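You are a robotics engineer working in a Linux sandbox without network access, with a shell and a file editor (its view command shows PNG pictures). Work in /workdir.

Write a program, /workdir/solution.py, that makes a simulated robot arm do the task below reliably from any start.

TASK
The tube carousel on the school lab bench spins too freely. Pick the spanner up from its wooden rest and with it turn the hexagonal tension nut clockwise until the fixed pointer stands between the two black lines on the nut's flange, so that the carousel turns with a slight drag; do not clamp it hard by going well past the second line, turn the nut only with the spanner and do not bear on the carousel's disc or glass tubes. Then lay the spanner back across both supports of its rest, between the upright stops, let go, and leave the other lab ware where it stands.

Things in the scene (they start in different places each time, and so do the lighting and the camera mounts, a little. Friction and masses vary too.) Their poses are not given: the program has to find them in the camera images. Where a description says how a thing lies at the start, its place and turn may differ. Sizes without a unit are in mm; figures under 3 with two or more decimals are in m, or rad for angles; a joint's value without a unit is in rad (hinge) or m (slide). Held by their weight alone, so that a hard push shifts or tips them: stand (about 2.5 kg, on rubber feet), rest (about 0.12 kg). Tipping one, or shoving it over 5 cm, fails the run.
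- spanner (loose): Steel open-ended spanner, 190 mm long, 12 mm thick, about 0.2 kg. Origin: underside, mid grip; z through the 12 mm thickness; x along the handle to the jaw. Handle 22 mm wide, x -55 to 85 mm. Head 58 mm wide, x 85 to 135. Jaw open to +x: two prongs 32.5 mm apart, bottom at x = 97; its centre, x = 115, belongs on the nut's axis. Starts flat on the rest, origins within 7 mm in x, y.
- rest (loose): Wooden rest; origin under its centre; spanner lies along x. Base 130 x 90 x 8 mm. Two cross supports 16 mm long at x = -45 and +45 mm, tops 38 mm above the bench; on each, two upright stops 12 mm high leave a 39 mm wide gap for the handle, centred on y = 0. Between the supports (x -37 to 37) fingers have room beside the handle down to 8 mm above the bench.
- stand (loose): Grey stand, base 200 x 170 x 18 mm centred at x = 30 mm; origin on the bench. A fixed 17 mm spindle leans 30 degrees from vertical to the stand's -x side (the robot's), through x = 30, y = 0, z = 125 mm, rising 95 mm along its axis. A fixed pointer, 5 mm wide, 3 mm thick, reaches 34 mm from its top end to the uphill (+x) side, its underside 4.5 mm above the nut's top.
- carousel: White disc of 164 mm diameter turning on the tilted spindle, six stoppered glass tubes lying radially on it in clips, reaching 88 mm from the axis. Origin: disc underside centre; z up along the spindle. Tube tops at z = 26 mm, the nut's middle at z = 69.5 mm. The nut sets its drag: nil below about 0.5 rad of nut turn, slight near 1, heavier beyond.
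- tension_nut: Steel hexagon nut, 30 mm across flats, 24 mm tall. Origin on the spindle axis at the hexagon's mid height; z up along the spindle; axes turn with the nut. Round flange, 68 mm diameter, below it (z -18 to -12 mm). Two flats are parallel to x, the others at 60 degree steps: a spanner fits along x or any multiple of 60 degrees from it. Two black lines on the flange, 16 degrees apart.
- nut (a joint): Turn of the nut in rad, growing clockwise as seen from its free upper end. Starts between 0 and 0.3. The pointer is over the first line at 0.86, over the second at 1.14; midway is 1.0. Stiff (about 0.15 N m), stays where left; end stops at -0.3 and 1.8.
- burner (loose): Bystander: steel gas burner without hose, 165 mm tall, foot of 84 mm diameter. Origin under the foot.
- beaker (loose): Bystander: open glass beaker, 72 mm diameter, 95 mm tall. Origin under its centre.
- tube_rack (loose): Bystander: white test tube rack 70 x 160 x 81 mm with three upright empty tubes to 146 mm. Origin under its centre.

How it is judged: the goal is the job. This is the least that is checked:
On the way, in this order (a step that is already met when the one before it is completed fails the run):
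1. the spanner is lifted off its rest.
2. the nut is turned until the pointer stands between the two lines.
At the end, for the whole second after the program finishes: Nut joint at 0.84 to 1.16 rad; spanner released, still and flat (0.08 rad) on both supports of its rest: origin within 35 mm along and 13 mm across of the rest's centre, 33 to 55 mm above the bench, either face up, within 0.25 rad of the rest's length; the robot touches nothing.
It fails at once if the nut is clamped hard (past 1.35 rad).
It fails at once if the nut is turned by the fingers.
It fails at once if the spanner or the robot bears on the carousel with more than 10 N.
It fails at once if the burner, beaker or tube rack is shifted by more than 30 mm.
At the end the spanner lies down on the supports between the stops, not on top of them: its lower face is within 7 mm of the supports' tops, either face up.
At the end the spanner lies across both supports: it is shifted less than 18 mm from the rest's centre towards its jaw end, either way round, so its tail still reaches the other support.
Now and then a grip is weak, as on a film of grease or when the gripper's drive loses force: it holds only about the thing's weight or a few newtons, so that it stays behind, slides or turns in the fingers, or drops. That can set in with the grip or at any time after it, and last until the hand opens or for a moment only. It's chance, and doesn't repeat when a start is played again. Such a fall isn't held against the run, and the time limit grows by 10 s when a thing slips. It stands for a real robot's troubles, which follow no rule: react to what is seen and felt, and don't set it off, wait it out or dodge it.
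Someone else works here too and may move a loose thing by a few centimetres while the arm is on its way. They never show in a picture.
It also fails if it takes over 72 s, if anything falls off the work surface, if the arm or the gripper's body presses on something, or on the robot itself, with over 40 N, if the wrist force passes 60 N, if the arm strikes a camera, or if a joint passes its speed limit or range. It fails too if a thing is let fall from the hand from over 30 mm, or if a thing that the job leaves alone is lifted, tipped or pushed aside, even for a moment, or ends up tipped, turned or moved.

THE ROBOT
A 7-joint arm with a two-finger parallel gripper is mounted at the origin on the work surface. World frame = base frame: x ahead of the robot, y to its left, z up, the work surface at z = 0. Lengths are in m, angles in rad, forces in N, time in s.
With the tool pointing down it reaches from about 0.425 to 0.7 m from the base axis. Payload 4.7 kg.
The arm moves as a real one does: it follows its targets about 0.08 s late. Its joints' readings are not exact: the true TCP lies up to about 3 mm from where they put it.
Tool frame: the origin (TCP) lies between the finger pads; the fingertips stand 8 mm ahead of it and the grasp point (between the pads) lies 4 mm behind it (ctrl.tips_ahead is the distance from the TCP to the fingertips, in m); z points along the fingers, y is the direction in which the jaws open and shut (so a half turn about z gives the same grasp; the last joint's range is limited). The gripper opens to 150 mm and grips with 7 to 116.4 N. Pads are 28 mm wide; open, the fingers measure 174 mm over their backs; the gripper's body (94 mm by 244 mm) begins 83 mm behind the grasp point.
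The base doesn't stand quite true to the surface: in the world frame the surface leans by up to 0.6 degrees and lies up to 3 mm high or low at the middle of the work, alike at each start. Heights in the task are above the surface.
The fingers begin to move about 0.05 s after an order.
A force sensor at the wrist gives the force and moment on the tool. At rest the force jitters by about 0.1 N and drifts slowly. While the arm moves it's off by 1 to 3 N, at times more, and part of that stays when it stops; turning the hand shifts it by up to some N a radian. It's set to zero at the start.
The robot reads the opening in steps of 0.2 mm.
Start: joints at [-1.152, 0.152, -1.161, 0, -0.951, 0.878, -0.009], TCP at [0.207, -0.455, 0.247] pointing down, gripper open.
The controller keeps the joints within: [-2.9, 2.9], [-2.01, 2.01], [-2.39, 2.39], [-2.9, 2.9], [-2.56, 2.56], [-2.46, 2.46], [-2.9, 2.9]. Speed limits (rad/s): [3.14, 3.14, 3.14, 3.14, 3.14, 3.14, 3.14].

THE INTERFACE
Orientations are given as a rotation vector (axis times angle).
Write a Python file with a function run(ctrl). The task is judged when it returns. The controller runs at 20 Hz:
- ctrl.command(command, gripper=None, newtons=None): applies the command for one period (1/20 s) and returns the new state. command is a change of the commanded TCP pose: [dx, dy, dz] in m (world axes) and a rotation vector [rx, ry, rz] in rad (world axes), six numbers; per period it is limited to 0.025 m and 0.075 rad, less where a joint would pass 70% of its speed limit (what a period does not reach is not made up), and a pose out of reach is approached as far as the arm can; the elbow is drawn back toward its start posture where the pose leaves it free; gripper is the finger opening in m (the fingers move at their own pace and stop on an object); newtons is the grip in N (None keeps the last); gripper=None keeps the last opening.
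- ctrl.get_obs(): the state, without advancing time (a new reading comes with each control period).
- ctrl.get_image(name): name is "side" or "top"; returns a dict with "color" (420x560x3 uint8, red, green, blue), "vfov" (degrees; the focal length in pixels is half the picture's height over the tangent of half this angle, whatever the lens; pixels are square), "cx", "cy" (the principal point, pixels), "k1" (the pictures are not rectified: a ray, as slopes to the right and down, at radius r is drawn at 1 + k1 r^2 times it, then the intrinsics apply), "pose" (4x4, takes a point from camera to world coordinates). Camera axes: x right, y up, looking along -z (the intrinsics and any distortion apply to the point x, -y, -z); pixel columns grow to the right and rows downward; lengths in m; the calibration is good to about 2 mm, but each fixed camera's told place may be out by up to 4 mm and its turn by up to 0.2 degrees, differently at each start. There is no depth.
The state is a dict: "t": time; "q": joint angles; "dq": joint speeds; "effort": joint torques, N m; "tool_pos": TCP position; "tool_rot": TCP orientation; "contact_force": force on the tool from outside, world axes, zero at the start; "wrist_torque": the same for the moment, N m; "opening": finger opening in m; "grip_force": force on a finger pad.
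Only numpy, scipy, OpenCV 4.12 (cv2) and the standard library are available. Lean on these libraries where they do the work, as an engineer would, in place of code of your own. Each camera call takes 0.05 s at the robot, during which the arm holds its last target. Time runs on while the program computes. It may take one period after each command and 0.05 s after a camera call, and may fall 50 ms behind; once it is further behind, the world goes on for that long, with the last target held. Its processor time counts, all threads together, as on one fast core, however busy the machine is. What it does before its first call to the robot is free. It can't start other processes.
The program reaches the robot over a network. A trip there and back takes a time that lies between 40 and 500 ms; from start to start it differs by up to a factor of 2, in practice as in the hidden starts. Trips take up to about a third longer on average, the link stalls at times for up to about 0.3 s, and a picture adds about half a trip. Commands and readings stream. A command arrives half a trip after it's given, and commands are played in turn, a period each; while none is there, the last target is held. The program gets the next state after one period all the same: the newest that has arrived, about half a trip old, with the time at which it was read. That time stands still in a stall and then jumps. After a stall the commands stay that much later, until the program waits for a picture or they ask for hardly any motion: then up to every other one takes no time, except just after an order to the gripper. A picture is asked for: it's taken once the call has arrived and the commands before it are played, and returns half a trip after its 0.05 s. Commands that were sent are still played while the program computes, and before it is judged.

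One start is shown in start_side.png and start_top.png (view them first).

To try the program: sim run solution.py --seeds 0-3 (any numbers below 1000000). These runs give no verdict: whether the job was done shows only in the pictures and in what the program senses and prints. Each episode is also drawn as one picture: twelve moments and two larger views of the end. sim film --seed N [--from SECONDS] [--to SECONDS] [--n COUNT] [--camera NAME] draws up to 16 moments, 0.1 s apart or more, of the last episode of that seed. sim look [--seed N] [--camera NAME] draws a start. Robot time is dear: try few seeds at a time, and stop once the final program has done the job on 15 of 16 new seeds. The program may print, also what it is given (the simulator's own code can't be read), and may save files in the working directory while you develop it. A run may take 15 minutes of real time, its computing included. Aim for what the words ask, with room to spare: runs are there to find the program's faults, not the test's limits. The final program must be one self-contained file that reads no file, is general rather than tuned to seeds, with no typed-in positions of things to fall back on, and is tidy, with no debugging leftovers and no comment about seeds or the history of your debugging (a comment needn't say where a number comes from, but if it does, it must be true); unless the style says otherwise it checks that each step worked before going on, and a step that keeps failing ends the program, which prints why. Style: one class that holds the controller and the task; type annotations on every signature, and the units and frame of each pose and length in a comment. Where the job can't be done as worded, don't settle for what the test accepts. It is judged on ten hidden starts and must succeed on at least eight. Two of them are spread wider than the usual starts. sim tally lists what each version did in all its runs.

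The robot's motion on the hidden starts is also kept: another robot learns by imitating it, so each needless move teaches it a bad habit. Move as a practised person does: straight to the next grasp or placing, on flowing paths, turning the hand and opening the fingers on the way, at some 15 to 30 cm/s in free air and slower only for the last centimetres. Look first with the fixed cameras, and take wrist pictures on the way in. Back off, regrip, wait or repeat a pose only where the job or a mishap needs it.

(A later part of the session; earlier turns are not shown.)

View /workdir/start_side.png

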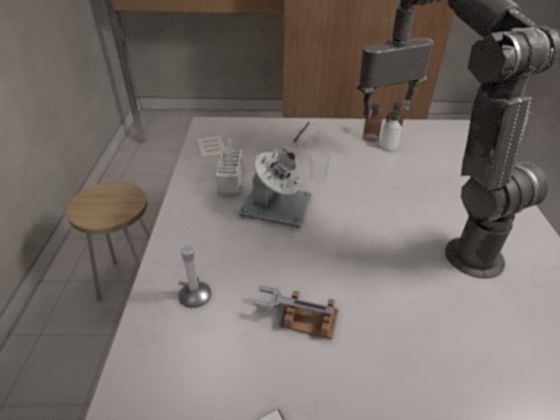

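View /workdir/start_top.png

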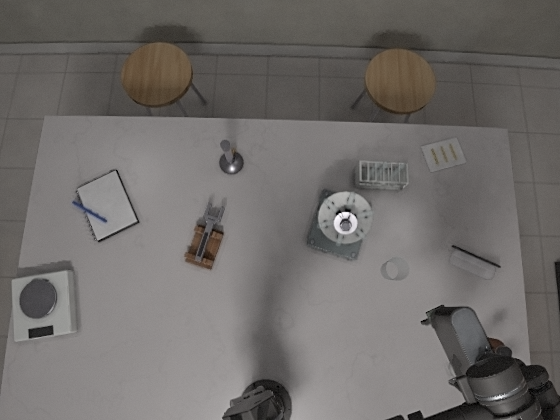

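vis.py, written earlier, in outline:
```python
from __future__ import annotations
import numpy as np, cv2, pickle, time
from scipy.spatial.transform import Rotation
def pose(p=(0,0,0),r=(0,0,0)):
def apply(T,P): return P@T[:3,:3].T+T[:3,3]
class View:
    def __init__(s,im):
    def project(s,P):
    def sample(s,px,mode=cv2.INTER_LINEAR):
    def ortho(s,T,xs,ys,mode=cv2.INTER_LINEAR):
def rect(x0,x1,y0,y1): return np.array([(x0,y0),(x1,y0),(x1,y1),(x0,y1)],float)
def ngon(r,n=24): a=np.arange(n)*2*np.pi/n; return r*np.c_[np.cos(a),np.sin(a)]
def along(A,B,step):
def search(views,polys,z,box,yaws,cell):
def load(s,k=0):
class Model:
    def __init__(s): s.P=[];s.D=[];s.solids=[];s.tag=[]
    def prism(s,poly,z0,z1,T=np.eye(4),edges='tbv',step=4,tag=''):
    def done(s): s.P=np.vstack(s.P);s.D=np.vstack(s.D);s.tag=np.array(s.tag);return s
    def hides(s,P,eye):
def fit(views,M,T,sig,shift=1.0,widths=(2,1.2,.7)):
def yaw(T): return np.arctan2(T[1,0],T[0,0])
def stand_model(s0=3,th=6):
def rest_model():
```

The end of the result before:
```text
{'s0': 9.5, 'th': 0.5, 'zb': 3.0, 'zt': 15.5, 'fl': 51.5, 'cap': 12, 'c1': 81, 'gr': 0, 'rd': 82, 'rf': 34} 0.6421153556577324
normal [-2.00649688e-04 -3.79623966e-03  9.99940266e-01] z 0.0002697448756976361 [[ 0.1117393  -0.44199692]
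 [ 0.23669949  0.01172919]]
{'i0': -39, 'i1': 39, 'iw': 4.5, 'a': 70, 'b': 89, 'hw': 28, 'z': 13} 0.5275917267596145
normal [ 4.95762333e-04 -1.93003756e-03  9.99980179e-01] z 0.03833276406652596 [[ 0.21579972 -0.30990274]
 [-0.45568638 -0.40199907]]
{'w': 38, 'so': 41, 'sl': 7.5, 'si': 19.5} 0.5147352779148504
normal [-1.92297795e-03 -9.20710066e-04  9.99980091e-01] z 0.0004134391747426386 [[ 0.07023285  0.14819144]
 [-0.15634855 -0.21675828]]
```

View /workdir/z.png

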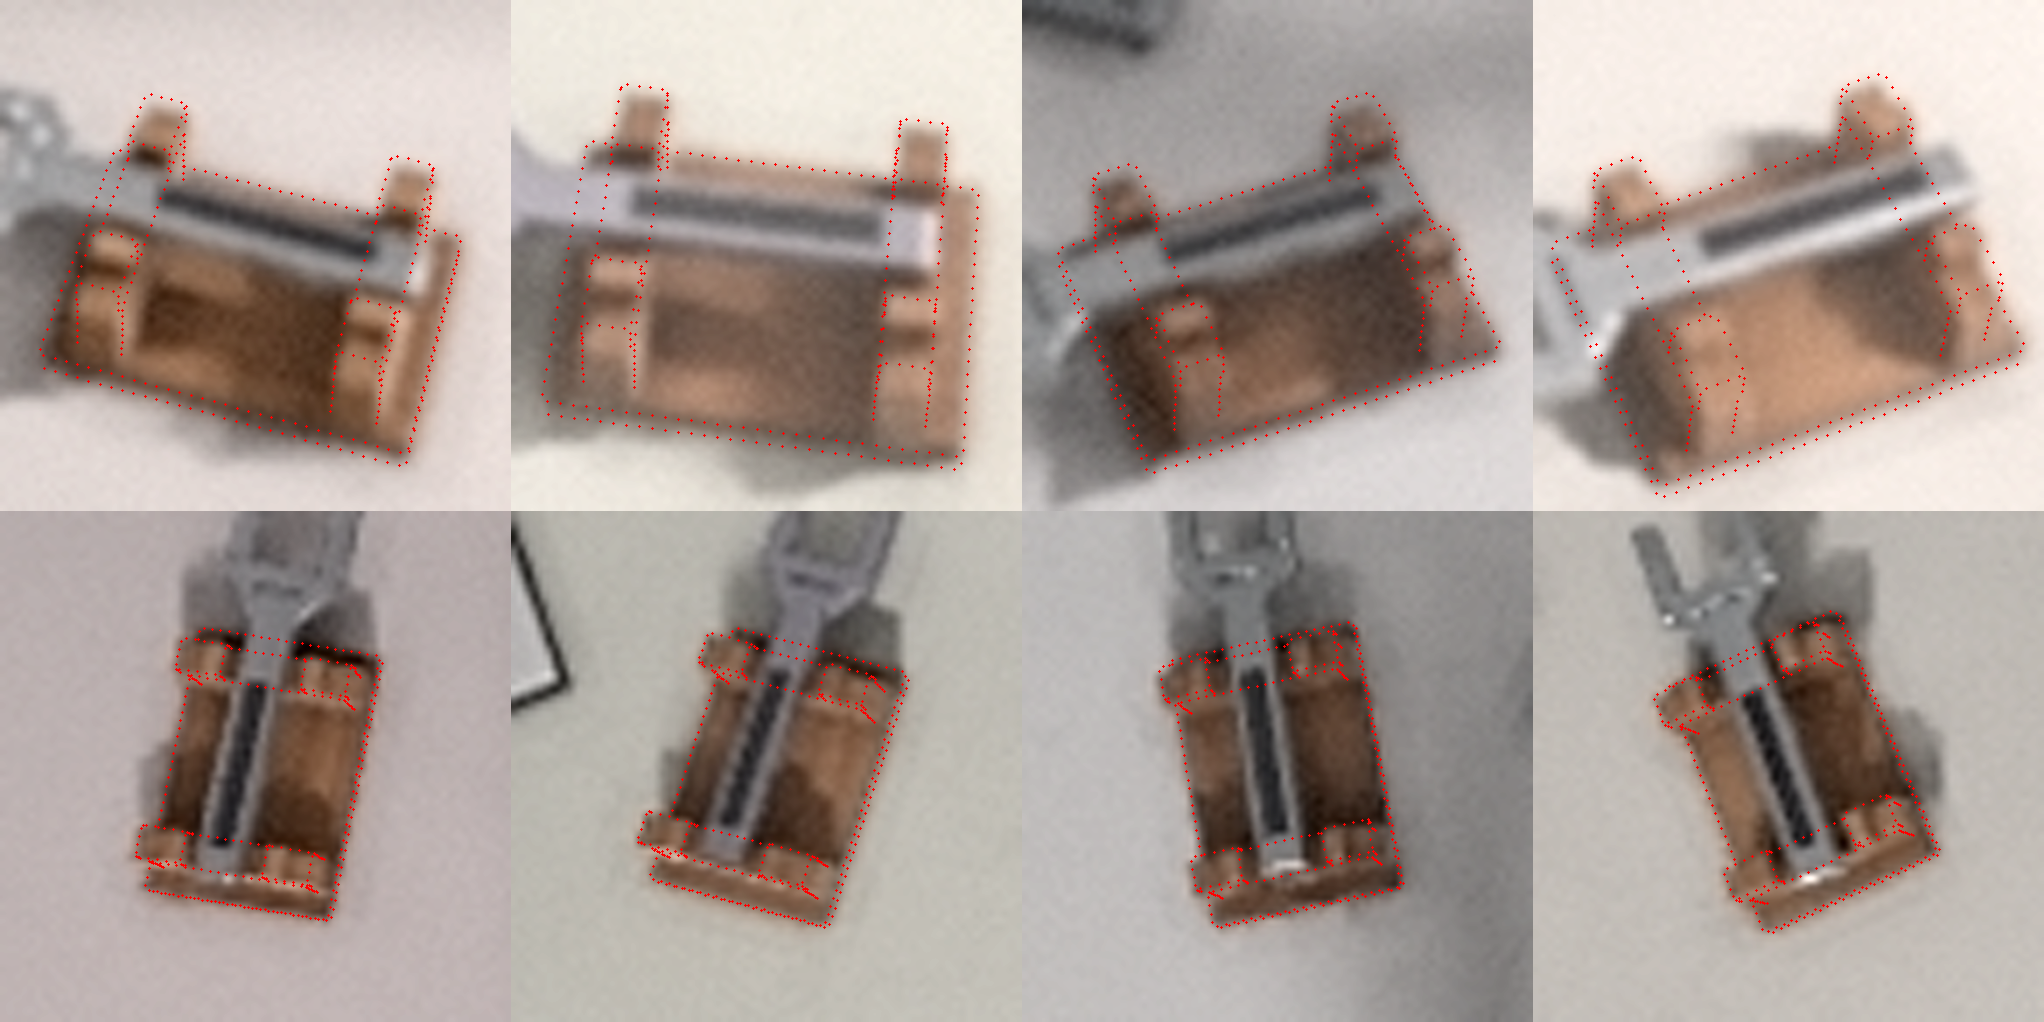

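```bash
cd /workdir; cat > e1.txt <<'E'

def run(ctrl):
    L=[];IM=[];S={}
    def cur(o): return pose(o['tool_pos'],o['tool_rot'])
    S['T']=cur(ctrl.get_obs());S['tag']=''
    def step(T,g=None,n=None):
        d=np.r_[T[:3,3]-S['T'][:3,3],Rotation.from_matrix(T[:3,:3]@S['T'][:3,:3].T).as_rotvec()]
        o=ctrl.command(d,g,n);S['T']=T;L.append((S['tag'],T,o));return o
    def move(ws,tag,g=None,win=9):
        S['tag']=tag;T0=S['T'];X=[np.r_[T0[:3,3],0,0,0]]
        for T,v in ws:
            x=np.r_[T[:3,3],Rotation.from_matrix(T[:3,:3]@T0[:3,:3].T).as_rotvec()];d=x-X[-1]
            n=int(np.ceil(max(np.linalg.norm(d[:3])/v,np.linalg.norm(d[3:])/.9,.05)/.05));X+=list(np.linspace(X[-1],x,n+1)[1:])
        X=np.pad(X,((win-1,win-1),(0,0)),'edge');k=np.hanning(win+2)[1:-1];k/=k.sum()
        for x in np.array([np.convolve(c,k,'valid') for c in X.T]).T:
            T=pose(x[:3],x[3:]);T[:3,:3]=T[:3,:3]@T0[:3,:3];step(T,g)
    def hold(n,tag,g=None,N=None):
        S['tag']=tag
        for i in range(n): o=step(S['T'],g,N)
        return o
    def look(tag):
        ims=[ctrl.get_image(n) for n in('side','top')];IM.append((tag,ims,ctrl.get_obs()));return [View(i) for i in ims]
    try:
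        V=look('start');S['T']=cur(ctrl.get_obs())
        c=search(V,[rect(-70,130,-85,85)],.018,(.25,.95,-.55,.55),np.radians(np.arange(-75,76,5)),.005)
        T,q,_=fit(V,stand_model(),pose((c[0][1],c[0][2],0),(0,0,c[0][3])),[.02,.02,.002,.005,.005,.2])
        c=search(V,[OUT,rect(-40,40,-6,6)],.05,(.25,.8,-.0,.55),np.radians(np.arange(-40,41,3)),.003)
        P,q,_=fit(V,Model().prism(OUT,12,12,edges='t').done(),pose((c[0][1],c[0][2],.038),(0,0,c[0][3])),[.02,.02,.002,.005,.005,.2],widths=(1,.7))
        G=pose((.015,0,.002),(0,np.pi,0));up=lambda A,z:pose((0,0,z))@A
        mid=pose((.42,-.15,.28),(0,0,-.35))@pose(r=(0,np.pi,0))
        move([(mid,.28),(up(P@G,.2),.28),(up(P@G,.04),.2)],'go',.06);hold(8,'hover');look('hover')
        move([(P@G,.1)],'down');hold(20,'close',0,60);look('grip')
        move([(up(P@G,.1),.15)],'lift');hold(10,'lifted');look('lifted')
        N=T@SP@pose((0,0,.0725));at=lambda h,b,y=0,z=0:N@pose(r=(0,0,h))@pose((-.115-b,y,z-.006))@G
        move([(at(-.15,.09,0,.04),.25),(at(-.15,.05),.1)],'carry');hold(10,'pre');look('pre')
        move([(at(-.15,.05,.02),.05)],'side');f0=hold(8,'side')['contact_force']
        S['tag']='probe';b=.05
        while b>.02:
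            b-=.0003;o=step(at(-.15,b,.02))
            if np.linalg.norm(o['contact_force']-f0)>5:break
        hold(8,'pressed');look('pressed');move([(at(-.15,.05,.02),.05),(at(-.15,.043),.05)],'back');f0=hold(8,'back')['contact_force']
        S['tag']='probez';z=0
        while z>-.015:
            z-=.0003;o=step(at(-.15,.043,0,z))
            if np.linalg.norm(o['contact_force']-f0)>3:break
        hold(8,'pressedz');look('pressedz')
        move([(at(-.15,.05,0,.003),.05),(at(-.15,.05,0,.05),.1),(at(-.15,0,0,.05),.1)]+[(at(h,0,0,.05),.2) for h in np.linspace(-.15,-1.2,8)],'swing');hold(8,'a');look('a')
        move([(at(h,0,0,.05),.2) for h in np.linspace(-1.2,.9,16)],'swing2');hold(8,'b');look('b')
    finally:
        pickle.dump((L,IM,T,P),open('e1.pkl','wb'))
E
cat vis.py e1.txt > e1.py; sim run e1.py --seeds 0; ls pics
```

```text
seed 0: ran (29.39 s, 0.17 s of it while the program computed)
  peaks (forces smoothed over 0.04 s; joint_speed as a share of its limit): {'wrist_N': 7.41, 'joint_speed': 0.34}
seed 0 drawn, picture: /workdir/pics/film_32_0.png
1 run
film_32_0.png
look_1.png
look_2.png
```

View /workdir/pics/film_32_0.png

```bash
cd /workdir; cat > a1.py <<'E'
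from vis import *
np.set_printoptions(suppress=True,linewidth=200,precision=2)
L,IM,T,P=pickle.load(open('e1.pkl','rb'))
for i,(tag,C,o) in enumerate(L):
    A=pose(o['tool_pos'],o['tool_rot']);E=inv(C)@A;R=A[:3,:3]
    nx=L[min(i+8,len(L)-1)][0]
    if i%8==0 or tag[:5] in('press','close') or (tag[:5]=='probe' and nx!=tag):
        print(tag,round(o['t'],2),E[:3,3]*1e3,Rotation.from_matrix(E[:3,:3]).as_rotvec()*1e3//1,o['contact_force']@R,(o['wrist_torque']@R*1e3).round(),round(o['opening']*1e3,1),round(o['grip_force'],1),o['q'] if i%32==0 else '')
I=[]
for tag,ims,o in IM:
    if tag in('hover','grip','lifted','pre','b'):
        I.append(np.vstack([overlay(View(i),[],o['tool_pos']+[.02,0,.05],R=80,Z=3) for i in ims]))
cv2.imwrite('z.png',np.hstack(I))
E
python3 a1.py
```

View /workdir/z.png

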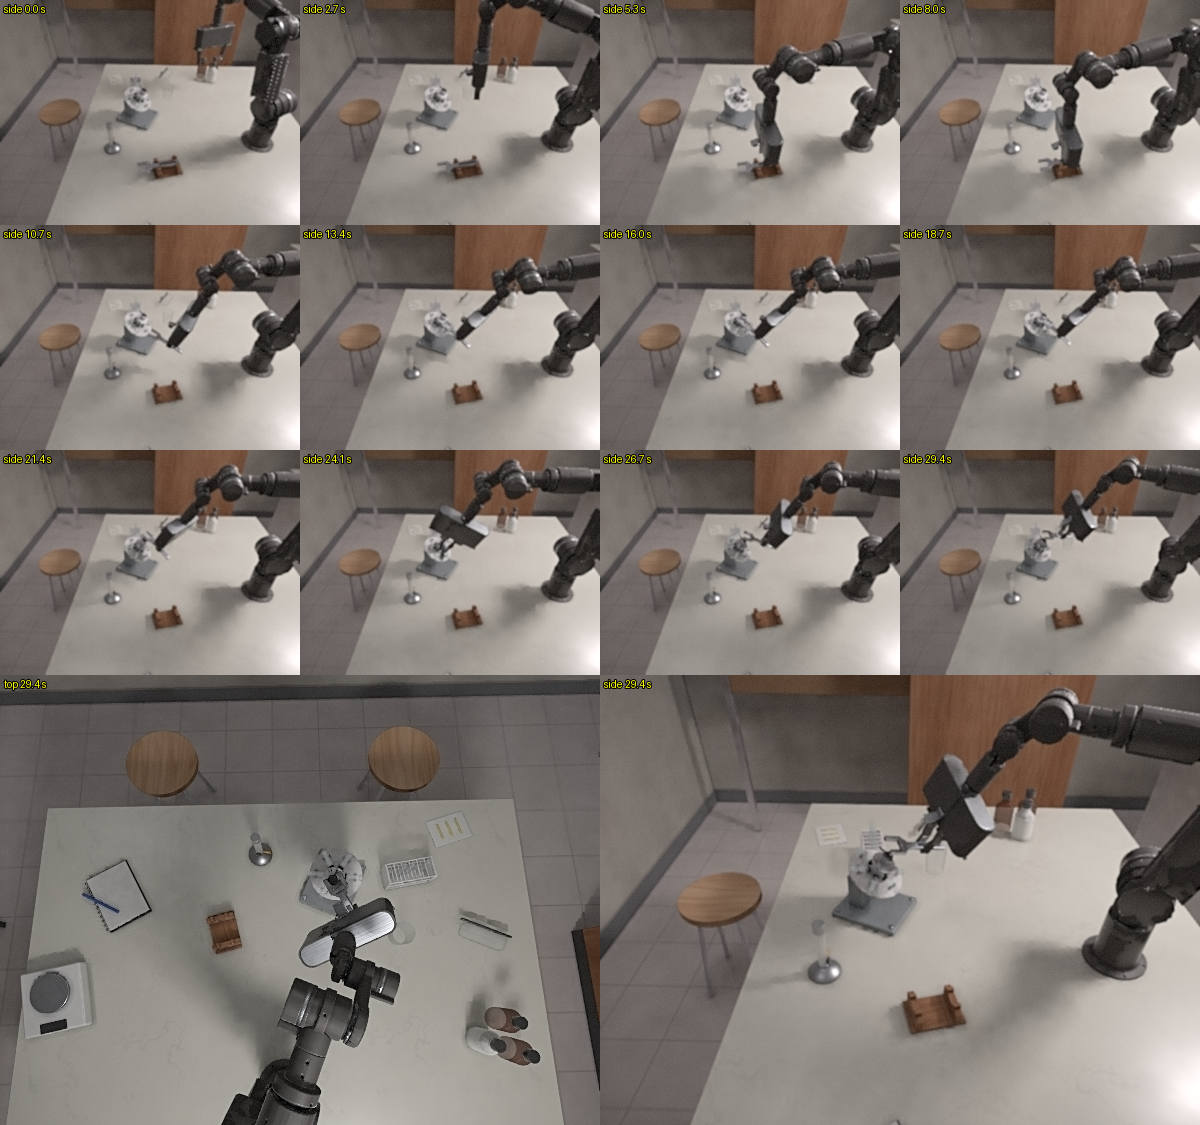

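```text
go 0.51 [-0.27 -0.02 -0.73] [ 0. -2.  0.] [-0.36 -0.07 -4.05] [ -6. -72.   7.] 150.0 0.0 [-1.15  0.16 -1.17  0.   -0.96  0.87 -0.01]
go 0.9 [-19.48 -47.    -0.85] [  8. -10. 104.] [-2.34 -6.99 -2.83] [ 607. -192.   13.] 91.6 0.0 
go 1.32 [-10.91 -46.72  -2.87] [  1. -14. 103.] [ 0.84 -1.64 -1.99] [-22. -19.  -7.] 60.0 0.0 
go 1.72 [  0.23 -47.5   -2.52] [  0. -15. 101.] [ 0.55  1.36 -3.04] [32.  3. -3.] 60.0 0.0 
go 2.12 [ 10.7  -45.28  -3.74] [-2. -6. 90.] [ 0.94 -1.58 -4.29] [44. 25.  2.] 60.0 0.0 [-0.43 -0.02 -1.25  0.   -1.03  0.88 -0.01]
go 2.51 [  6.2  -48.97 -14.45] [  0. -13.  76.] [ 1.04 -2.26 -1.2 ] [ 48. -15.   1.] 60.0 0.0 
go 2.92 [ 20.6  -46.1  -10.23] [ 1.  4. 72.] [-0.68 -0.88 -1.64] [36. 50.  3.] 60.0 0.0 
go 3.32 [ 26.32 -42.58 -10.94] [ 1.  0. 70.] [-0.24 -3.57 -2.57] [43. 52. 15.] 60.0 0.0 
go 3.72 [  2.22  -1.13 -42.41] [  0. -23.  -9.] [ 0.06  0.16 -4.6 ] [ -84. -104.   21.] 60.0 0.0 [ 0.38  0.24 -1.12 -0.01 -0.9   0.86  0.16]
go 4.11 [  4.83  -1.9  -44.01] [  3. -12.  -9.] [ 0.38 -1.29 -3.48] [38. 64.  7.] 60.0 0.0 
hover 4.51 [  3.62  -2.23 -11.51] [  4. -14.  -5.] [ 0.87 -1.11 -1.27] [71. 74. 15.] 60.0 0.0 
down 5.26 [ 1.66 -4.61 -8.48] [  4. -18.   2.] [ 1.14 -0.87 -2.85] [39. 66. -4.] 60.0 0.0 
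down 5.67 [  1.22  -4.55 -21.68] [  4. -19.   2.] [ 0.22 -0.84 -4.25] [40. 67. -5.] 60.0 0.0 [ 0.38  0.28 -1.4  -0.01 -0.82  0.62  0.17]
down 6.06 [  2.16  -4.64 -10.01] [  4. -17.   2.] [ 0.81 -0.7  -2.15] [51. 89.  9.] 60.0 0.0 
close 6.11 [ 2.   -4.61 -8.89] [  4. -17.   2.] [ 1.01 -0.6  -2.37] [44. 83.  5.] 60.0 0.0 
close 6.16 [ 1.78 -4.58 -8.5 ] [  4. -18.   2.] [ 1.15 -0.62 -2.61] [50. 82.  5.] 60.0 0.0 
close 6.21 [ 1.53 -4.55 -8.54] [  4. -19.   2.] [ 1.17 -0.87 -2.81] [37. 76.  0.] 59.7 0.0 
close 6.26 [ 1.37 -4.5  -8.6 ] [  4. -19.   2.] [ 1.02 -0.81 -2.92] [48. 57.  2.] 53.9 0.0 
close 6.32 [ 1.43 -4.52 -8.53] [  4. -19.   2.] [ 1.22 -0.92 -2.73] [46. 88. 10.] 43.0 0.0 
close 6.37 [ 1.39 -4.51 -8.57] [  4. -19.   2.] [ 1.09 -0.81 -2.77] [40. 72.  8.] 32.5 0.0 
close 6.4 [ 1.36 -4.46 -8.6 ] [  4. -19.   2.] [ 1.14 -2.59 -2.26] [-657.  120.   -6.] 25.4 3.4 
close 6.47 [ 1.37 -4.44 -8.59] [  4. -19.  10.] [ 1.74 -0.49 -2.84] [-163.   91.   -1.] 21.7 59.8 
close 6.52 [ 1.34 -4.69 -8.58] [  4. -19.   2.] [ 1.7   0.16 -2.93] [-193.  120.   31.] 21.7 59.8 
close 6.57 [ 1.35 -4.65 -8.58] [  4. -19.   2.] [ 1.35 -1.28 -2.7 ] [106.  71.  12.] 21.7 59.7 
close 6.62 [ 1.35 -4.66 -8.57] [  4. -19.   2.] [ 1.04 -0.65 -3.  ] [62. 71.  5.] 21.7 59.7 
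close 6.66 [ 1.35 -4.66 -8.58] [  4. -19.   2.] [ 1.03 -0.68 -3.07] [16. 61. 11.] 21.7 59.7 
close 6.71 [ 1.35 -4.66 -8.58] [  4. -19.   2.] [ 1.18 -0.81 -2.81] [63. 74. 17.] 21.7 59.7 
close 6.76 [ 1.34 -4.65 -8.58] [  4. -19.   2.] [ 1.38 -0.83 -3.29] [ 44. 163.  15.] 21.7 59.7 
close 6.82 [ 1.34 -4.66 -8.59] [  4. -19.   2.] [ 1.78 -0.85 -3.3 ] [ 59. 254.   5.] 21.7 59.8 
close 6.87 [ 1.34 -4.66 -8.57] [  4. -19.   2.] [ 2.   -0.92 -3.41] [ 74. 272.  14.] 21.7 59.8 
close 6.91 [ 1.35 -4.67 -8.54] [  4. -19.   2.] [ 2.11 -0.77 -4.48] [ 67. 234.  12.] 21.7 59.8 
close 6.96 [ 1.35 -4.67 -8.53] [  4. -19.   2.] [ 2.17 -0.92 -5.31] [ 75. 283.   3.] 21.7 59.8 
close 7.02 [ 1.34 -4.65 -8.53] [  4. -19.   2.] [ 2.24 -0.95 -5.72] [ 76. 307.   8.] 21.7 59.8 
close 7.07 [ 1.33 -4.66 -8.54] [  4. -19.   2.] [ 2.25 -1.03 -5.93] [ 92. 301.  -0.] 21.7 59.8 
lift 7.61 [ 1.34 -4.67 -6.21] [  4. -19.   2.] [ 2.33 -0.99 -6.12] [ 95. 335.  -4.] 21.7 59.8 [ 0.38  0.31 -1.45 -0.01 -0.79  0.57  0.17]
lift 8.03 [ 5.94 -5.4  18.76] [ 6. -6.  2.] [ 0.78 -0.31  2.28] [ 3. 88.  9.] 21.7 59.7 
lift 8.43 [ 1.5  -4.76  5.19] [  4. -19.   2.] [ 1.32 -1.21 -1.34] [ 35. 162.   6.] 21.7 59.7 
lifted 8.82 [ 1.92 -4.86 -8.32] [  4. -18.   2.] [ 0.9  -0.66  0.25] [ 30. 134.   1.] 21.7 59.7 
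carry 9.59 [ 0.99 -3.59 -8.85] [  4. -16.  -2.] [ 0.91 -0.84  0.11] [ 34. 163.  14.] 21.7 59.7 [ 0.38  0.25 -1.28 -0.01 -0.86  0.73  0.17]
carry 9.99 [-13.85  43.38 -14.23] [ -23.   54. -133.] [0.65 3.51 1.21] [-156.  143.   -1.] 21.7 59.7 
carry 10.39 [ -1.93  43.92 -16.46] [ -23.   65. -135.] [ 0.48 -0.24  0.37] [-11. 705.   1.] 21.7 59.7 
carry 10.78 [  8.46  34.1  -20.12] [ -16.   58. -110.] [ 1.4  -3.23 -0.58] [ 145. 1090.   11.] 21.7 59.7 
carry 11.19 [  3.02  -7.87 -21.23] [  8. -24.  14.] [-1.13 -1.04 -0.31] [256. 920.  17.] 21.7 59.7 [ 0.06 -0.39 -2.05 -0.3  -0.82  0.2   0.76]
carry 11.59 [-3.02 -5.05 -8.36] [  6. -17.   2.] [ 0.07 -0.48  0.39] [ 209. 1213.   -2.] 21.7 59.7 
pre 11.99 [-6.64 -3.09 -6.61] [  3. -20.   2.] [ 0.01 -0.43  0.36] [ 211. 1248.  -11.] 21.7 59.7 
side 12.78 [-6.8  -6.32 -6.67] [  4. -19.   2.] [ 0.   -0.29  0.24] [ 191. 1216.    9.] 21.7 59.7 
side 13.18 [-5.8  -8.71 -6.79] [  3. -18.   4.] [-0.22 -0.33 -0.14] [ 197. 1231.   -3.] 21.7 59.7 [ 0.04 -0.26 -1.99 -0.29 -0.75  0.2   0.74]
side 13.57 [-4.65 -0.59 -7.13] [  1. -18.  -3.] [ 0.24 -0.57  0.45] [ 183. 1261.    1.] 21.7 59.7 
probe 13.97 [-4.74 -2.77 -6.84] [  3. -18.   1.] [ 0.2  -0.76 -0.54] [ 207. 1262.   -0.] 21.7 59.7 
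probe 14.37 [-5.87 -4.49 -6.71] [  6. -20.   1.] [ 0.27 -0.59  0.14] [ 218. 1250.   -9.] 21.7 59.7 
probe 14.77 [-5.45 -4.01 -6.7 ] [  5. -19.   1.] [ 0.07 -0.36  0.15] [ 192. 1242.   -3.] 21.7 59.7 [ 0.04 -0.25 -1.97 -0.29 -0.74  0.21  0.75]
probe 15.16 [-5.11 -3.71 -6.71] [  4. -19.   2.] [ 0.55 -0.57  0.09] [ 203. 1298.    7.] 21.7 59.7 
probe 15.27 [-4.6  -3.72 -6.62] [  4. -18.   2.] [ 1.05 -0.67 -0.29] [ 215. 1431.   16.] 21.7 59.7 
probe 15.32 [-4.32 -3.65 -6.61] [  5. -17.   1.] [ 1.34 -0.97 -0.41] [ 276. 1474.   62.] 21.7 59.7 
probe 15.38 [-4.08 -3.67 -6.57] [  5. -17.   1.] [ 1.78 -1.05 -0.64] [ 309. 1569.   62.] 21.7 59.7 
probe 15.42 [-3.81 -3.65 -6.55] [  5. -16.   1.] [ 2.37 -1.4  -1.05] [ 329. 1612.   82.] 21.7 59.7 
probe 15.47 [-3.55 -3.59 -6.52] [  5. -16.   1.] [ 2.85 -1.45 -1.  ] [ 410. 1720.  123.] 21.7 59.7 
probe 15.53 [-3.29 -3.59 -6.49] [  5. -15.   1.] [ 3.51 -1.73 -1.3 ] [ 447. 1838.  155.] 21.7 59.7 
probe 15.57 [-3.02 -3.57 -6.46] [  5. -15.   1.] [ 3.74 -1.75 -1.45] [ 481. 1915.  191.] 21.7 59.7 
probe 15.62 [-2.8  -3.65 -6.39] [  5. -14.   1.] [ 4.78 -0.89 -1.81] [ 380. 2172.  152.] 21.7 59.7 
pressed 15.66 [-2.83 -3.75 -6.32] [  6. -14.   0.] [ 5.59 -0.91 -1.67] [ 314. 2288.  121.] 21.7 59.7 
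pressed 15.72 [-2.89 -3.81 -6.24] [  6. -13.   0.] [ 6.57 -0.32 -2.64] [ 220. 2468.  103.] 21.7 59.7 
pressed 15.77 [-2.89 -3.85 -6.18] [  6. -13.   0.] [ 6.9  -0.23 -2.85] [ 191. 2531.   76.] 21.7 59.7 
pressed 15.82 [-2.93 -3.85 -6.18] [  6. -13.   0.] [ 7.27 -0.19 -2.87] [ 184. 2537.   81.] 21.7 59.7 
pressed 15.87 [-2.91 -3.84 -6.17] [  6. -13.   0.] [ 7.27 -0.13 -3.01] [ 188. 2527.   83.] 21.7 59.7 
pressed 15.92 [-2.92 -3.84 -6.18] [  6. -13.   0.] [ 7.21 -0.3  -2.95] [ 194. 2523.   97.] 21.7 59.7 
pressed 15.97 [-2.91 -3.84 -6.17] [  6. -13.   0.] [ 7.22 -0.15 -2.94] [ 199. 2524.   92.] 21.7 59.7 
pressed 16.02 [-2.92 -3.83 -6.18] [  6. -13.   0.] [ 7.27 -0.21 -2.99] [ 200. 2523.   81.] 21.7 59.7 
back 16.73 [-7.52 -3.8  -6.17] [  6. -13.   0.] [ 7.34 -0.16 -2.93] [ 201. 2535.   91.] 21.7 59.7 [ 0.04 -0.23 -1.96 -0.28 -0.73  0.22  0.73]
back 17.12 [-6.96  6.17 -7.73] [  0. -21.   2.] [ 1.05  1.01 -0.79] [  88. 1406.  -27.] 21.7 59.7 
back 17.53 [-6.78 -2.72 -6.91] [  4. -20.   1.] [ 0.55 -0.44  1.2 ] [ 238. 1231.    9.] 21.7 59.7 
back 17.93 [-6.55 -4.26 -6.64] [  4. -19.   3.] [ 0.37 -0.3   0.23] [ 203. 1258.   -6.] 21.7 59.7 
probez 18.32 [-5.91 -4.52 -8.73] [  5. -18.   3.] [-0.11 -0.46  0.22] [ 204. 1243.   -9.] 21.7 59.7 [-0.01 -0.27 -2.   -0.26 -0.74  0.2   0.68]
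probez 18.52 [-6.41 -3.61 -8.92] [  3. -20.   2.] [-0.36 -0.48  0.11] [ 187. 1203.   -8.] 21.7 59.7 
probez 18.58 [-6.19 -3.57 -8.78] [  3. -19.   2.] [ 0.2  -0.49 -0.21] [ 214. 1259.   -8.] 21.7 59.7 
probez 18.62 [-6.1  -3.53 -8.8 ] [  3. -19.   2.] [ 0.19 -0.44 -0.04] [ 211. 1252.    7.] 21.7 59.7 
probez 18.68 [-5.89 -3.42 -8.58] [  4. -18.   1.] [ 0.04 -0.26  0.23] [ 185. 1273.    0.] 21.7 59.7 
probez 18.73 [-5.76 -3.35 -8.42] [  4. -18.   1.] [ 0.32 -0.77 -0.12] [ 255. 1209.   39.] 21.7 59.7 
probez 18.77 [-5.77 -3.21 -8.38] [  3. -18.   1.] [ 0.32 -1.26 -1.29] [ 347. 1172.   63.] 21.7 59.7 
probez 18.82 [-5.76 -3.13 -8.38] [  3. -18.   1.] [ 0.86 -1.27 -2.22] [ 441. 1110.  122.] 21.7 59.7 
probez 18.88 [-5.78 -3.15 -8.32] [  3. -18.   1.] [ 1.05 -1.33 -3.38] [ 394. 1117.  102.] 21.7 59.7 
pressedz 18.93 [-5.78 -3.17 -8.06] [  3. -18.   1.] [ 1.43 -1.46 -4.11] [ 363. 1128.   77.] 21.7 59.8 
pressedz 18.98 [-5.79 -3.16 -7.71] [  3. -18.   1.] [ 2.05 -1.62 -5.13] [ 362. 1138.   90.] 21.7 59.8 
pressedz 19.02 [-5.84 -3.02 -7.47] [  3. -18.   1.] [ 2.28 -1.8  -5.78] [ 343. 1099.   -8.] 21.7 59.9 
pressedz 19.08 [-5.83 -2.65 -7.23] [  3. -18.   1.] [ 2.17 -1.92 -6.11] [485. 984.  75.] 21.7 59.9 
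pressedz 19.13 [-5.86 -2.68 -7.12] [  3. -18.   1.] [ 2.14 -1.75 -6.57] [ 361. 1075.  -20.] 21.7 59.9 
pressedz 19.18 [-5.83 -2.57 -7.08] [  3. -18.   1.] [ 2.02 -1.82 -6.71] [469. 993.  90.] 21.7 59.9 
pressedz 19.23 [-5.85 -2.58 -7.08] [  3. -18.   1.] [ 2.15 -1.7  -6.83] [ 451. 1034.   74.] 21.7 59.9 
pressedz 19.27 [-5.85 -2.58 -7.06] [  3. -18.   1.] [ 2.34 -1.68 -6.65] [ 444. 1025.   72.] 21.7 59.9 
swing 19.88 [-6.88 -2.57 -5.77] [  2. -18.   1.] [ 2.4  -1.8  -6.76] [ 456. 1035.   78.] 21.7 59.9 
swing 20.26 [-7.36 -3.37  8.39] [  2. -18.   5.] [ 0.15 -0.73  0.84] [ 238. 1318.   -4.] 21.7 59.9 [-0.   -0.29 -2.01 -0.26 -0.74  0.2   0.69]
swing 20.67 [ 2.14 -4.78  4.87] [  6. -15.   2.] [ 0.16 -0.47  0.71] [ 194. 1229.   -6.] 21.7 59.9 
swing 21.07 [10.07 -4.38 -7.52] [  6. -17.  -1.] [ 0.1  -0.99  0.84] [ 226. 1323.    3.] 21.7 59.9 
swing 21.47 [ -9.92 -20.28  -5.78] [  8. -18. -99.] [-3.36 -5.18  1.02] [783. 876.  35.] 21.7 59.9 
swing 21.86 [-10.57 -17.19  -5.49] [   6.  -16. -116.] [-1.39  0.46 -0.17] [ 596. 1101.    7.] 21.7 59.9 [ 0.02 -0.22 -1.79 -0.26 -0.76  0.34  1.04]
swing 22.15 [-12.91 -22.05  -5.3 ] [   6.  -17. -197.] [ 0.13 -0.18  1.01] [773. 947.  20.] 21.7 59.9 
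swing 22.66 [-10.1  -18.67  -6.05] [   5.  -18. -206.] [-0.38  0.05 -0.59] [908. 711.  28.] 21.7 59.9 
a 23.07 [-6.77  2.74 -6.3 ] [  5. -19.  -2.] [-1.04  0.75 -0.24] [1010.  480.   24.] 21.7 59.9 
swing2 24.01 [-5.99  4.22 -6.48] [  5. -18.  13.] [-0.5   0.47  0.11] [1025.  498.   31.] 21.7 59.9 [ 0.08 -0.04 -1.58 -0.28 -0.74  0.43  1.77]
swing2 24.42 [-9.28 26.86 -7.65] [  0. -17. 214.] [-0.84  2.62 -0.25] [845. 523.  44.] 21.7 59.9 
swing2 24.82 [-8.97 26.94 -8.04] [  2. -16. 239.] [-0.07 -0.73  0.81] [901. 814.  32.] 21.7 59.9 
swing2 25.22 [-10.73  25.5   -8.76] [  3. -23. 232.] [-2.03  0.52 -0.05] [ 691. 1037.   14.] 21.7 59.9 
swing2 25.62 [-11.03  22.99  -8.8 ] [  4. -23. 231.] [-0.59 -0.55  0.67] [ 416. 1200.   13.] 21.7 59.9 [ 0.01 -0.25 -1.81 -0.25 -0.79  0.31  0.86]
swing2 26.01 [-10.64  20.98  -8.79] [  6. -23. 237.] [ 0.53 -1.28 -0.5 ] [ 103. 1299.   -8.] 21.7 59.9 
swing2 26.41 [-9.24 18.75 -8.72] [  8. -22. 227.] [-0.4  -1.23  0.85] [-215. 1280.  -19.] 21.7 59.9 
swing2 26.81 [-1.63 21.   -6.05] [  6. -13. 223.] [ 2.92 -0.62  0.66] [-552. 1232.  -32.] 21.7 59.9 
swing2 27.21 [ 0.21 11.03 -6.28] [  5. -15. 118.] [ 2.1  -0.97 -0.25] [-785.  983.  -33.] 21.7 59.9 [-0.34 -0.28 -1.82 -0.04 -0.8   0.28 -0.68]
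b 27.62 [ 1.94 -5.32 -6.46] [  4. -16.  -9.] [ 1.34 -0.65 -0.08] [-855.  905.  -36.] 21.7 59.9
```

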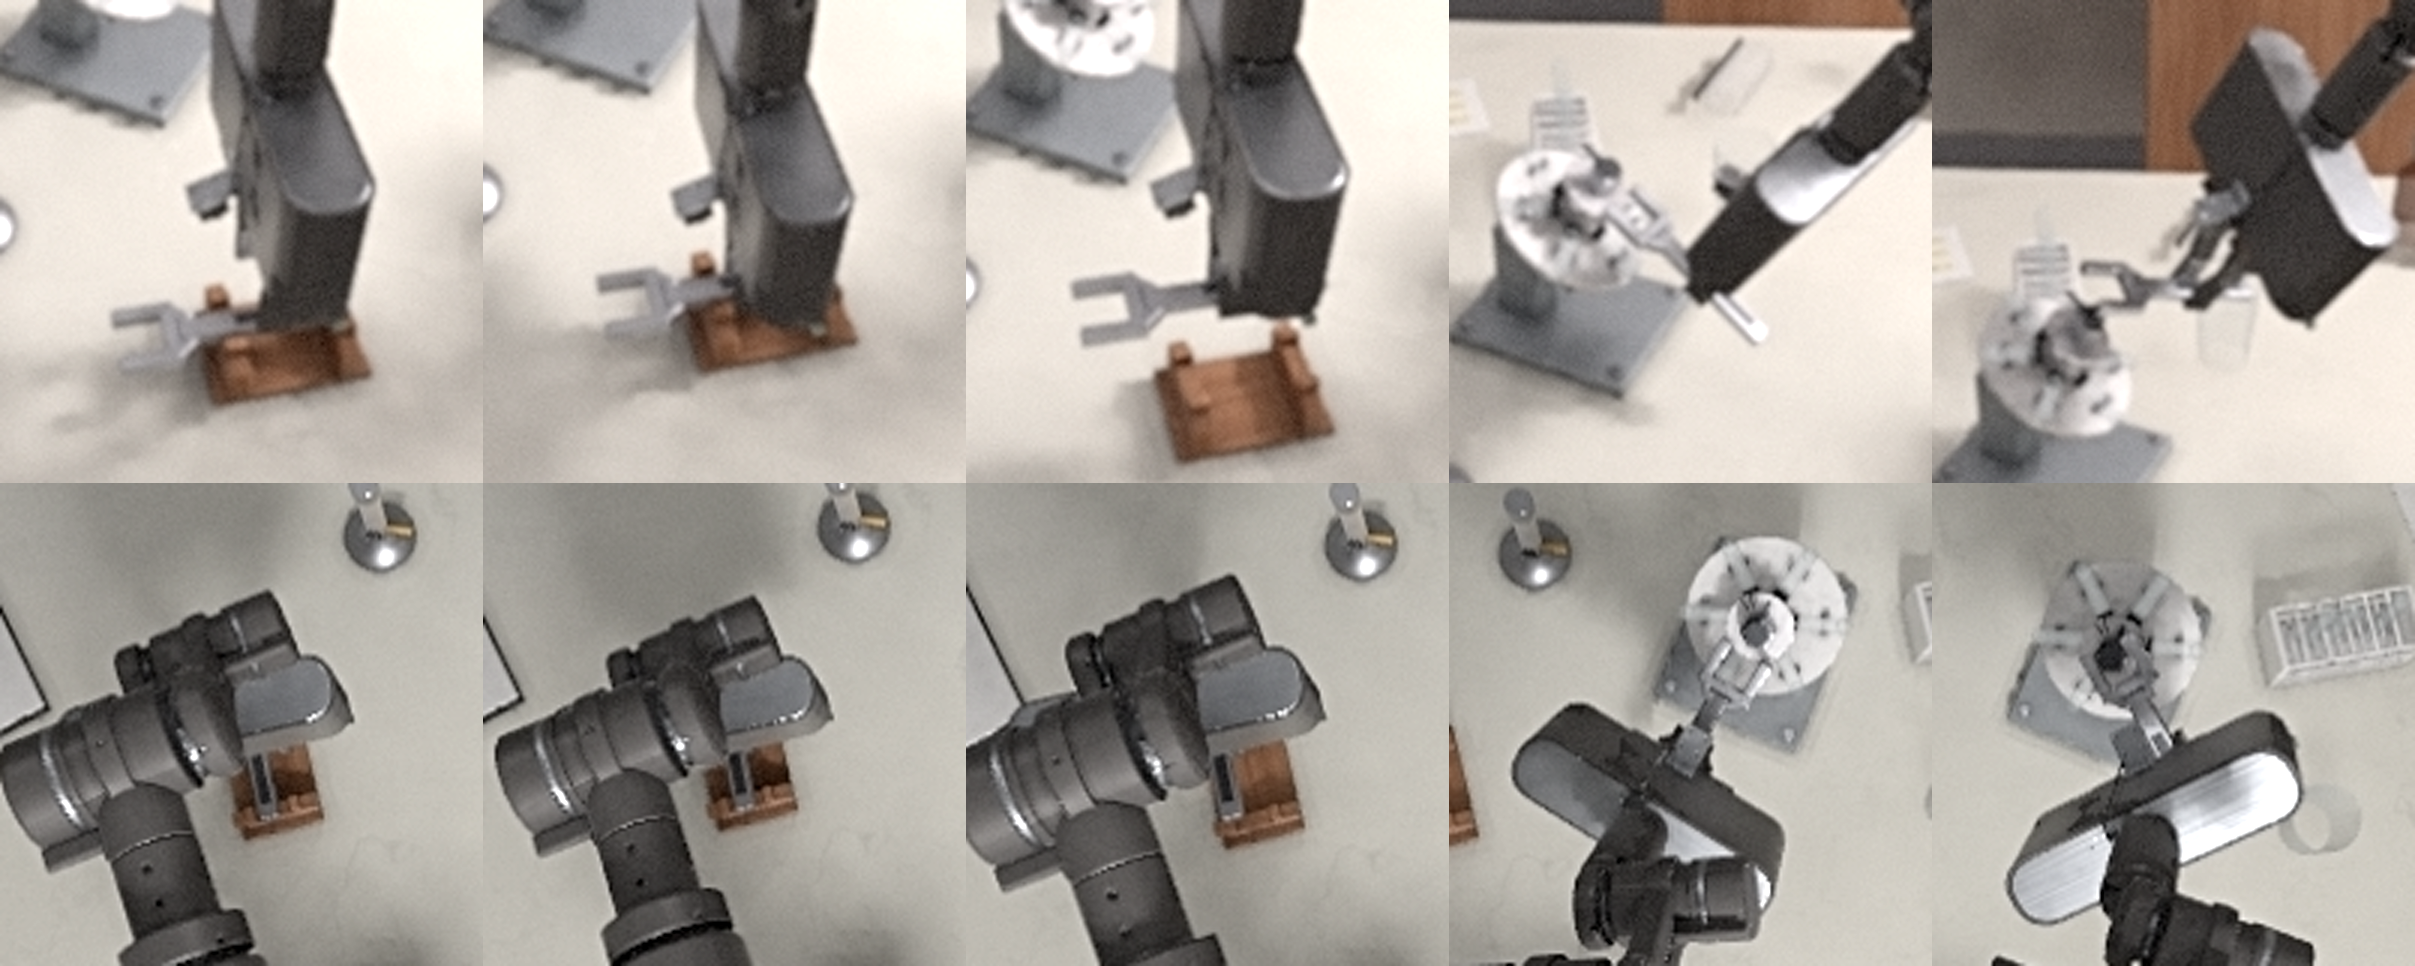

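```bash
cd /workdir; cat > kin.py <<'E'
from vis import *
from scipy.optimize import least_squares
np.set_printoptions(suppress=True,linewidth=200,precision=4)
L,IM,T,P=pickle.load(open('e1.pkl','rb'))
O=[o for _,_,o in L[::4]]
import itertools
def fk(q,ax,off):
    T=np.eye(4)
    for a,d,x in zip(ax,off,q): T=T@pose(r=np.array(a)*x)@pose(d)
    return T
best=[]
for s in itertools.product((1,-1),repeat=2):
  for a4 in([0,0,1],[1,0,0]):
    ax=[[0,0,1],[0,1,0],[0,-1,0],np.array(a4)*s[0],[0,-1,0],[0,1,0],[0,0,s[1]]]
    E=np.array([Rotation.from_matrix(fk(o['q'],ax,np.zeros((7,3)))[:3,:3].T@pose(r=o['tool_rot'])[:3,:3]).as_matrix() for o in O])
    best.append((E.std(0).sum(),ax,E.mean(0)))
e,ax,E=min(best,key=lambda b:b[0]);print(e,ax,E)
def res(p): return np.r_[np.concatenate([fk(o['q'],ax,p.reshape(7,3))[:3,3]-o['tool_pos'] for o in O]),1e-4*p*np.tile([5,5,1],7)]
r=least_squares(res,np.zeros(21));print(r.x.reshape(7,3),abs(r.fun).max())
for tag,ims,o in IM: print(tag,o['t'],o['tool_pos'],o['tool_rot'],o['q'])
for tag,C,o in L:
    if tag in('lifted','pre','a','b'): d={**globals().get('d',{}),tag:o['tool_pos']-C[:3,3]}
print(d)
for s in range(4): o=pickle.load(open(f'data/s{s}.pkl','rb'))['obs'];print(o['tool_pos'],o['q'])
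M=Model().prism(rect(-33,33,-122,122),-190,-87).prism(rect(-75,-33,-20,20),-130,-100).prism(rect(-14,14,11,23),-87,8).prism(rect(-14,14,-23,-11),-87,8).done()
cv2.imwrite('z.png',np.hstack([np.vstack([overlay(View(i),[(M,pose(o['tool_pos'],o['tool_rot']))],apply(pose(o['tool_pos'],o['tool_rot']),np.array([0,0,-.1])),R=66,Z=4) for i in ims]) for tag,ims,o in IM if tag in('lifted','pre','a','b')]))
E
python3 kin.py
```

View /workdir/z.png

```text
1.0646508151402075e-15 [[0, 0, 1], [0, 1, 0], [0, -1, 0], array([0, 0, 1]), [0, -1, 0], [0, 1, 0], [0, 0, 1]] [[ 1. -0. -0.]
 [ 0.  1. -0.]
 [ 0.  0.  1.]]
[[-0.      0.0034  0.241 ]
 [ 0.      0.0034  0.3416]
 [-0.      0.0034  0.1862]
 [-0.     -0.0018  0.1862]
 [-0.     -0.0018  0.1148]
 [ 0.     -0.0018  0.177 ]
 [ 0.      0.      0.177 ]] 3.415999859206021e-05
start 0.2667 [ 0.208  -0.4501  0.238 ] [-1.6893 -2.6336 -0.0211] [-1.1511  0.1586 -1.171   0.0045 -0.9562  0.8739 -0.0093]
hover 5.2083 [0.5019 0.2    0.088 ] [-0.3303  3.1051 -0.0058] [ 0.3777  0.2792 -1.3885 -0.0087 -0.825   0.6316  0.1667]
grip 7.4167 [0.5022 0.2    0.048 ] [-0.3293  3.1042 -0.0055] [ 0.3776  0.3099 -1.4477 -0.0089 -0.7925  0.5733  0.1679]
lifted 9.45 [0.502  0.1998 0.1482] [-0.3297  3.1047 -0.006 ] [ 0.3776  0.2484 -1.284  -0.0089 -0.8622  0.7292  0.1657]
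pre 12.475 [ 0.5078 -0.0919  0.121 ] [ 0.758   2.4976 -0.0998] [ 0.0008 -0.2817 -2.0065 -0.2693 -0.7568  0.1844  0.6964]
pressed 16.3833 [ 0.5237 -0.0792  0.1258] [ 0.7582  2.5046 -0.1011] [ 0.0362 -0.2349 -1.96   -0.285  -0.7331  0.2239  0.7344]
pressedz 19.6167 [ 0.515  -0.0954  0.1195] [ 0.7564  2.4986 -0.0986] [-0.014  -0.2619 -1.9983 -0.2618 -0.7267  0.1995  0.6806]
a 23.7667 [ 0.6022 -0.0587  0.2203] [1.9367 1.8026 0.2488] [ 0.0796 -0.0439 -1.5754 -0.2798 -0.7355  0.4336  1.7741]
b 28.05 [ 0.5099 -0.205   0.206 ] [-0.6203  2.6072 -0.4321] [-0.3844 -0.2569 -1.7822 -0.0088 -0.7844  0.3    -0.8495]
{'lifted': array([-0.0009, -0.0052,  0.0083]), 'pre': array([ 0.0005, -0.0045,  0.0089]), 'a': array([-0.0007, -0.0053,  0.0083]), 'b': array([-0.0022, -0.0042,  0.0073])}
[ 0.2077 -0.4496  0.2375] [-1.1513  0.1591 -1.1717  0.0045 -0.9564  0.8749 -0.0093]
[ 0.2077 -0.4495  0.2374] [-1.1513  0.1591 -1.1717  0.0045 -0.9564  0.8749 -0.0093]
[ 0.2077 -0.4495  0.2374] [-1.1513  0.1591 -1.1717  0.0045 -0.9564  0.8749 -0.0093]
[ 0.2077 -0.4496  0.2374] [-1.1513  0.1591 -1.1717  0.0045 -0.9564  0.8749 -0.0093]
```

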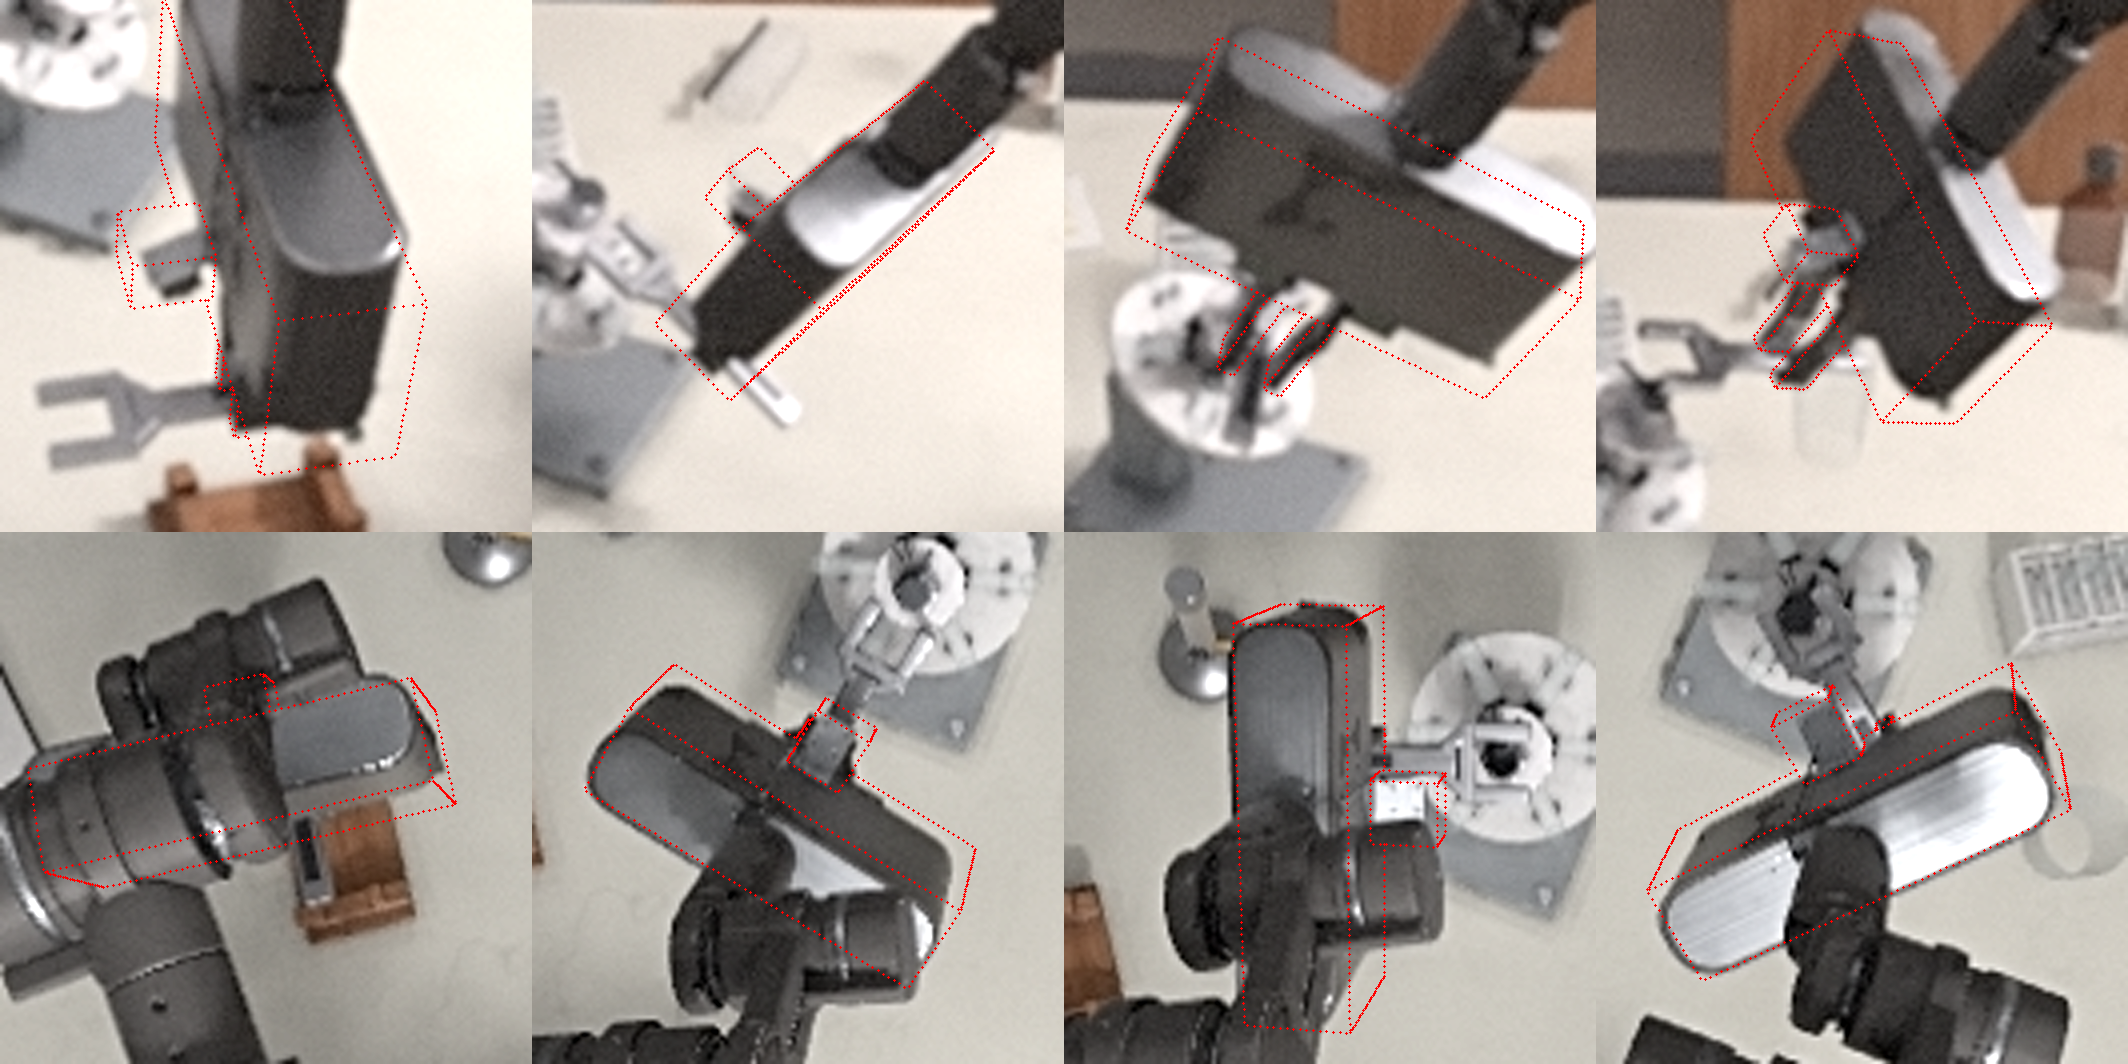

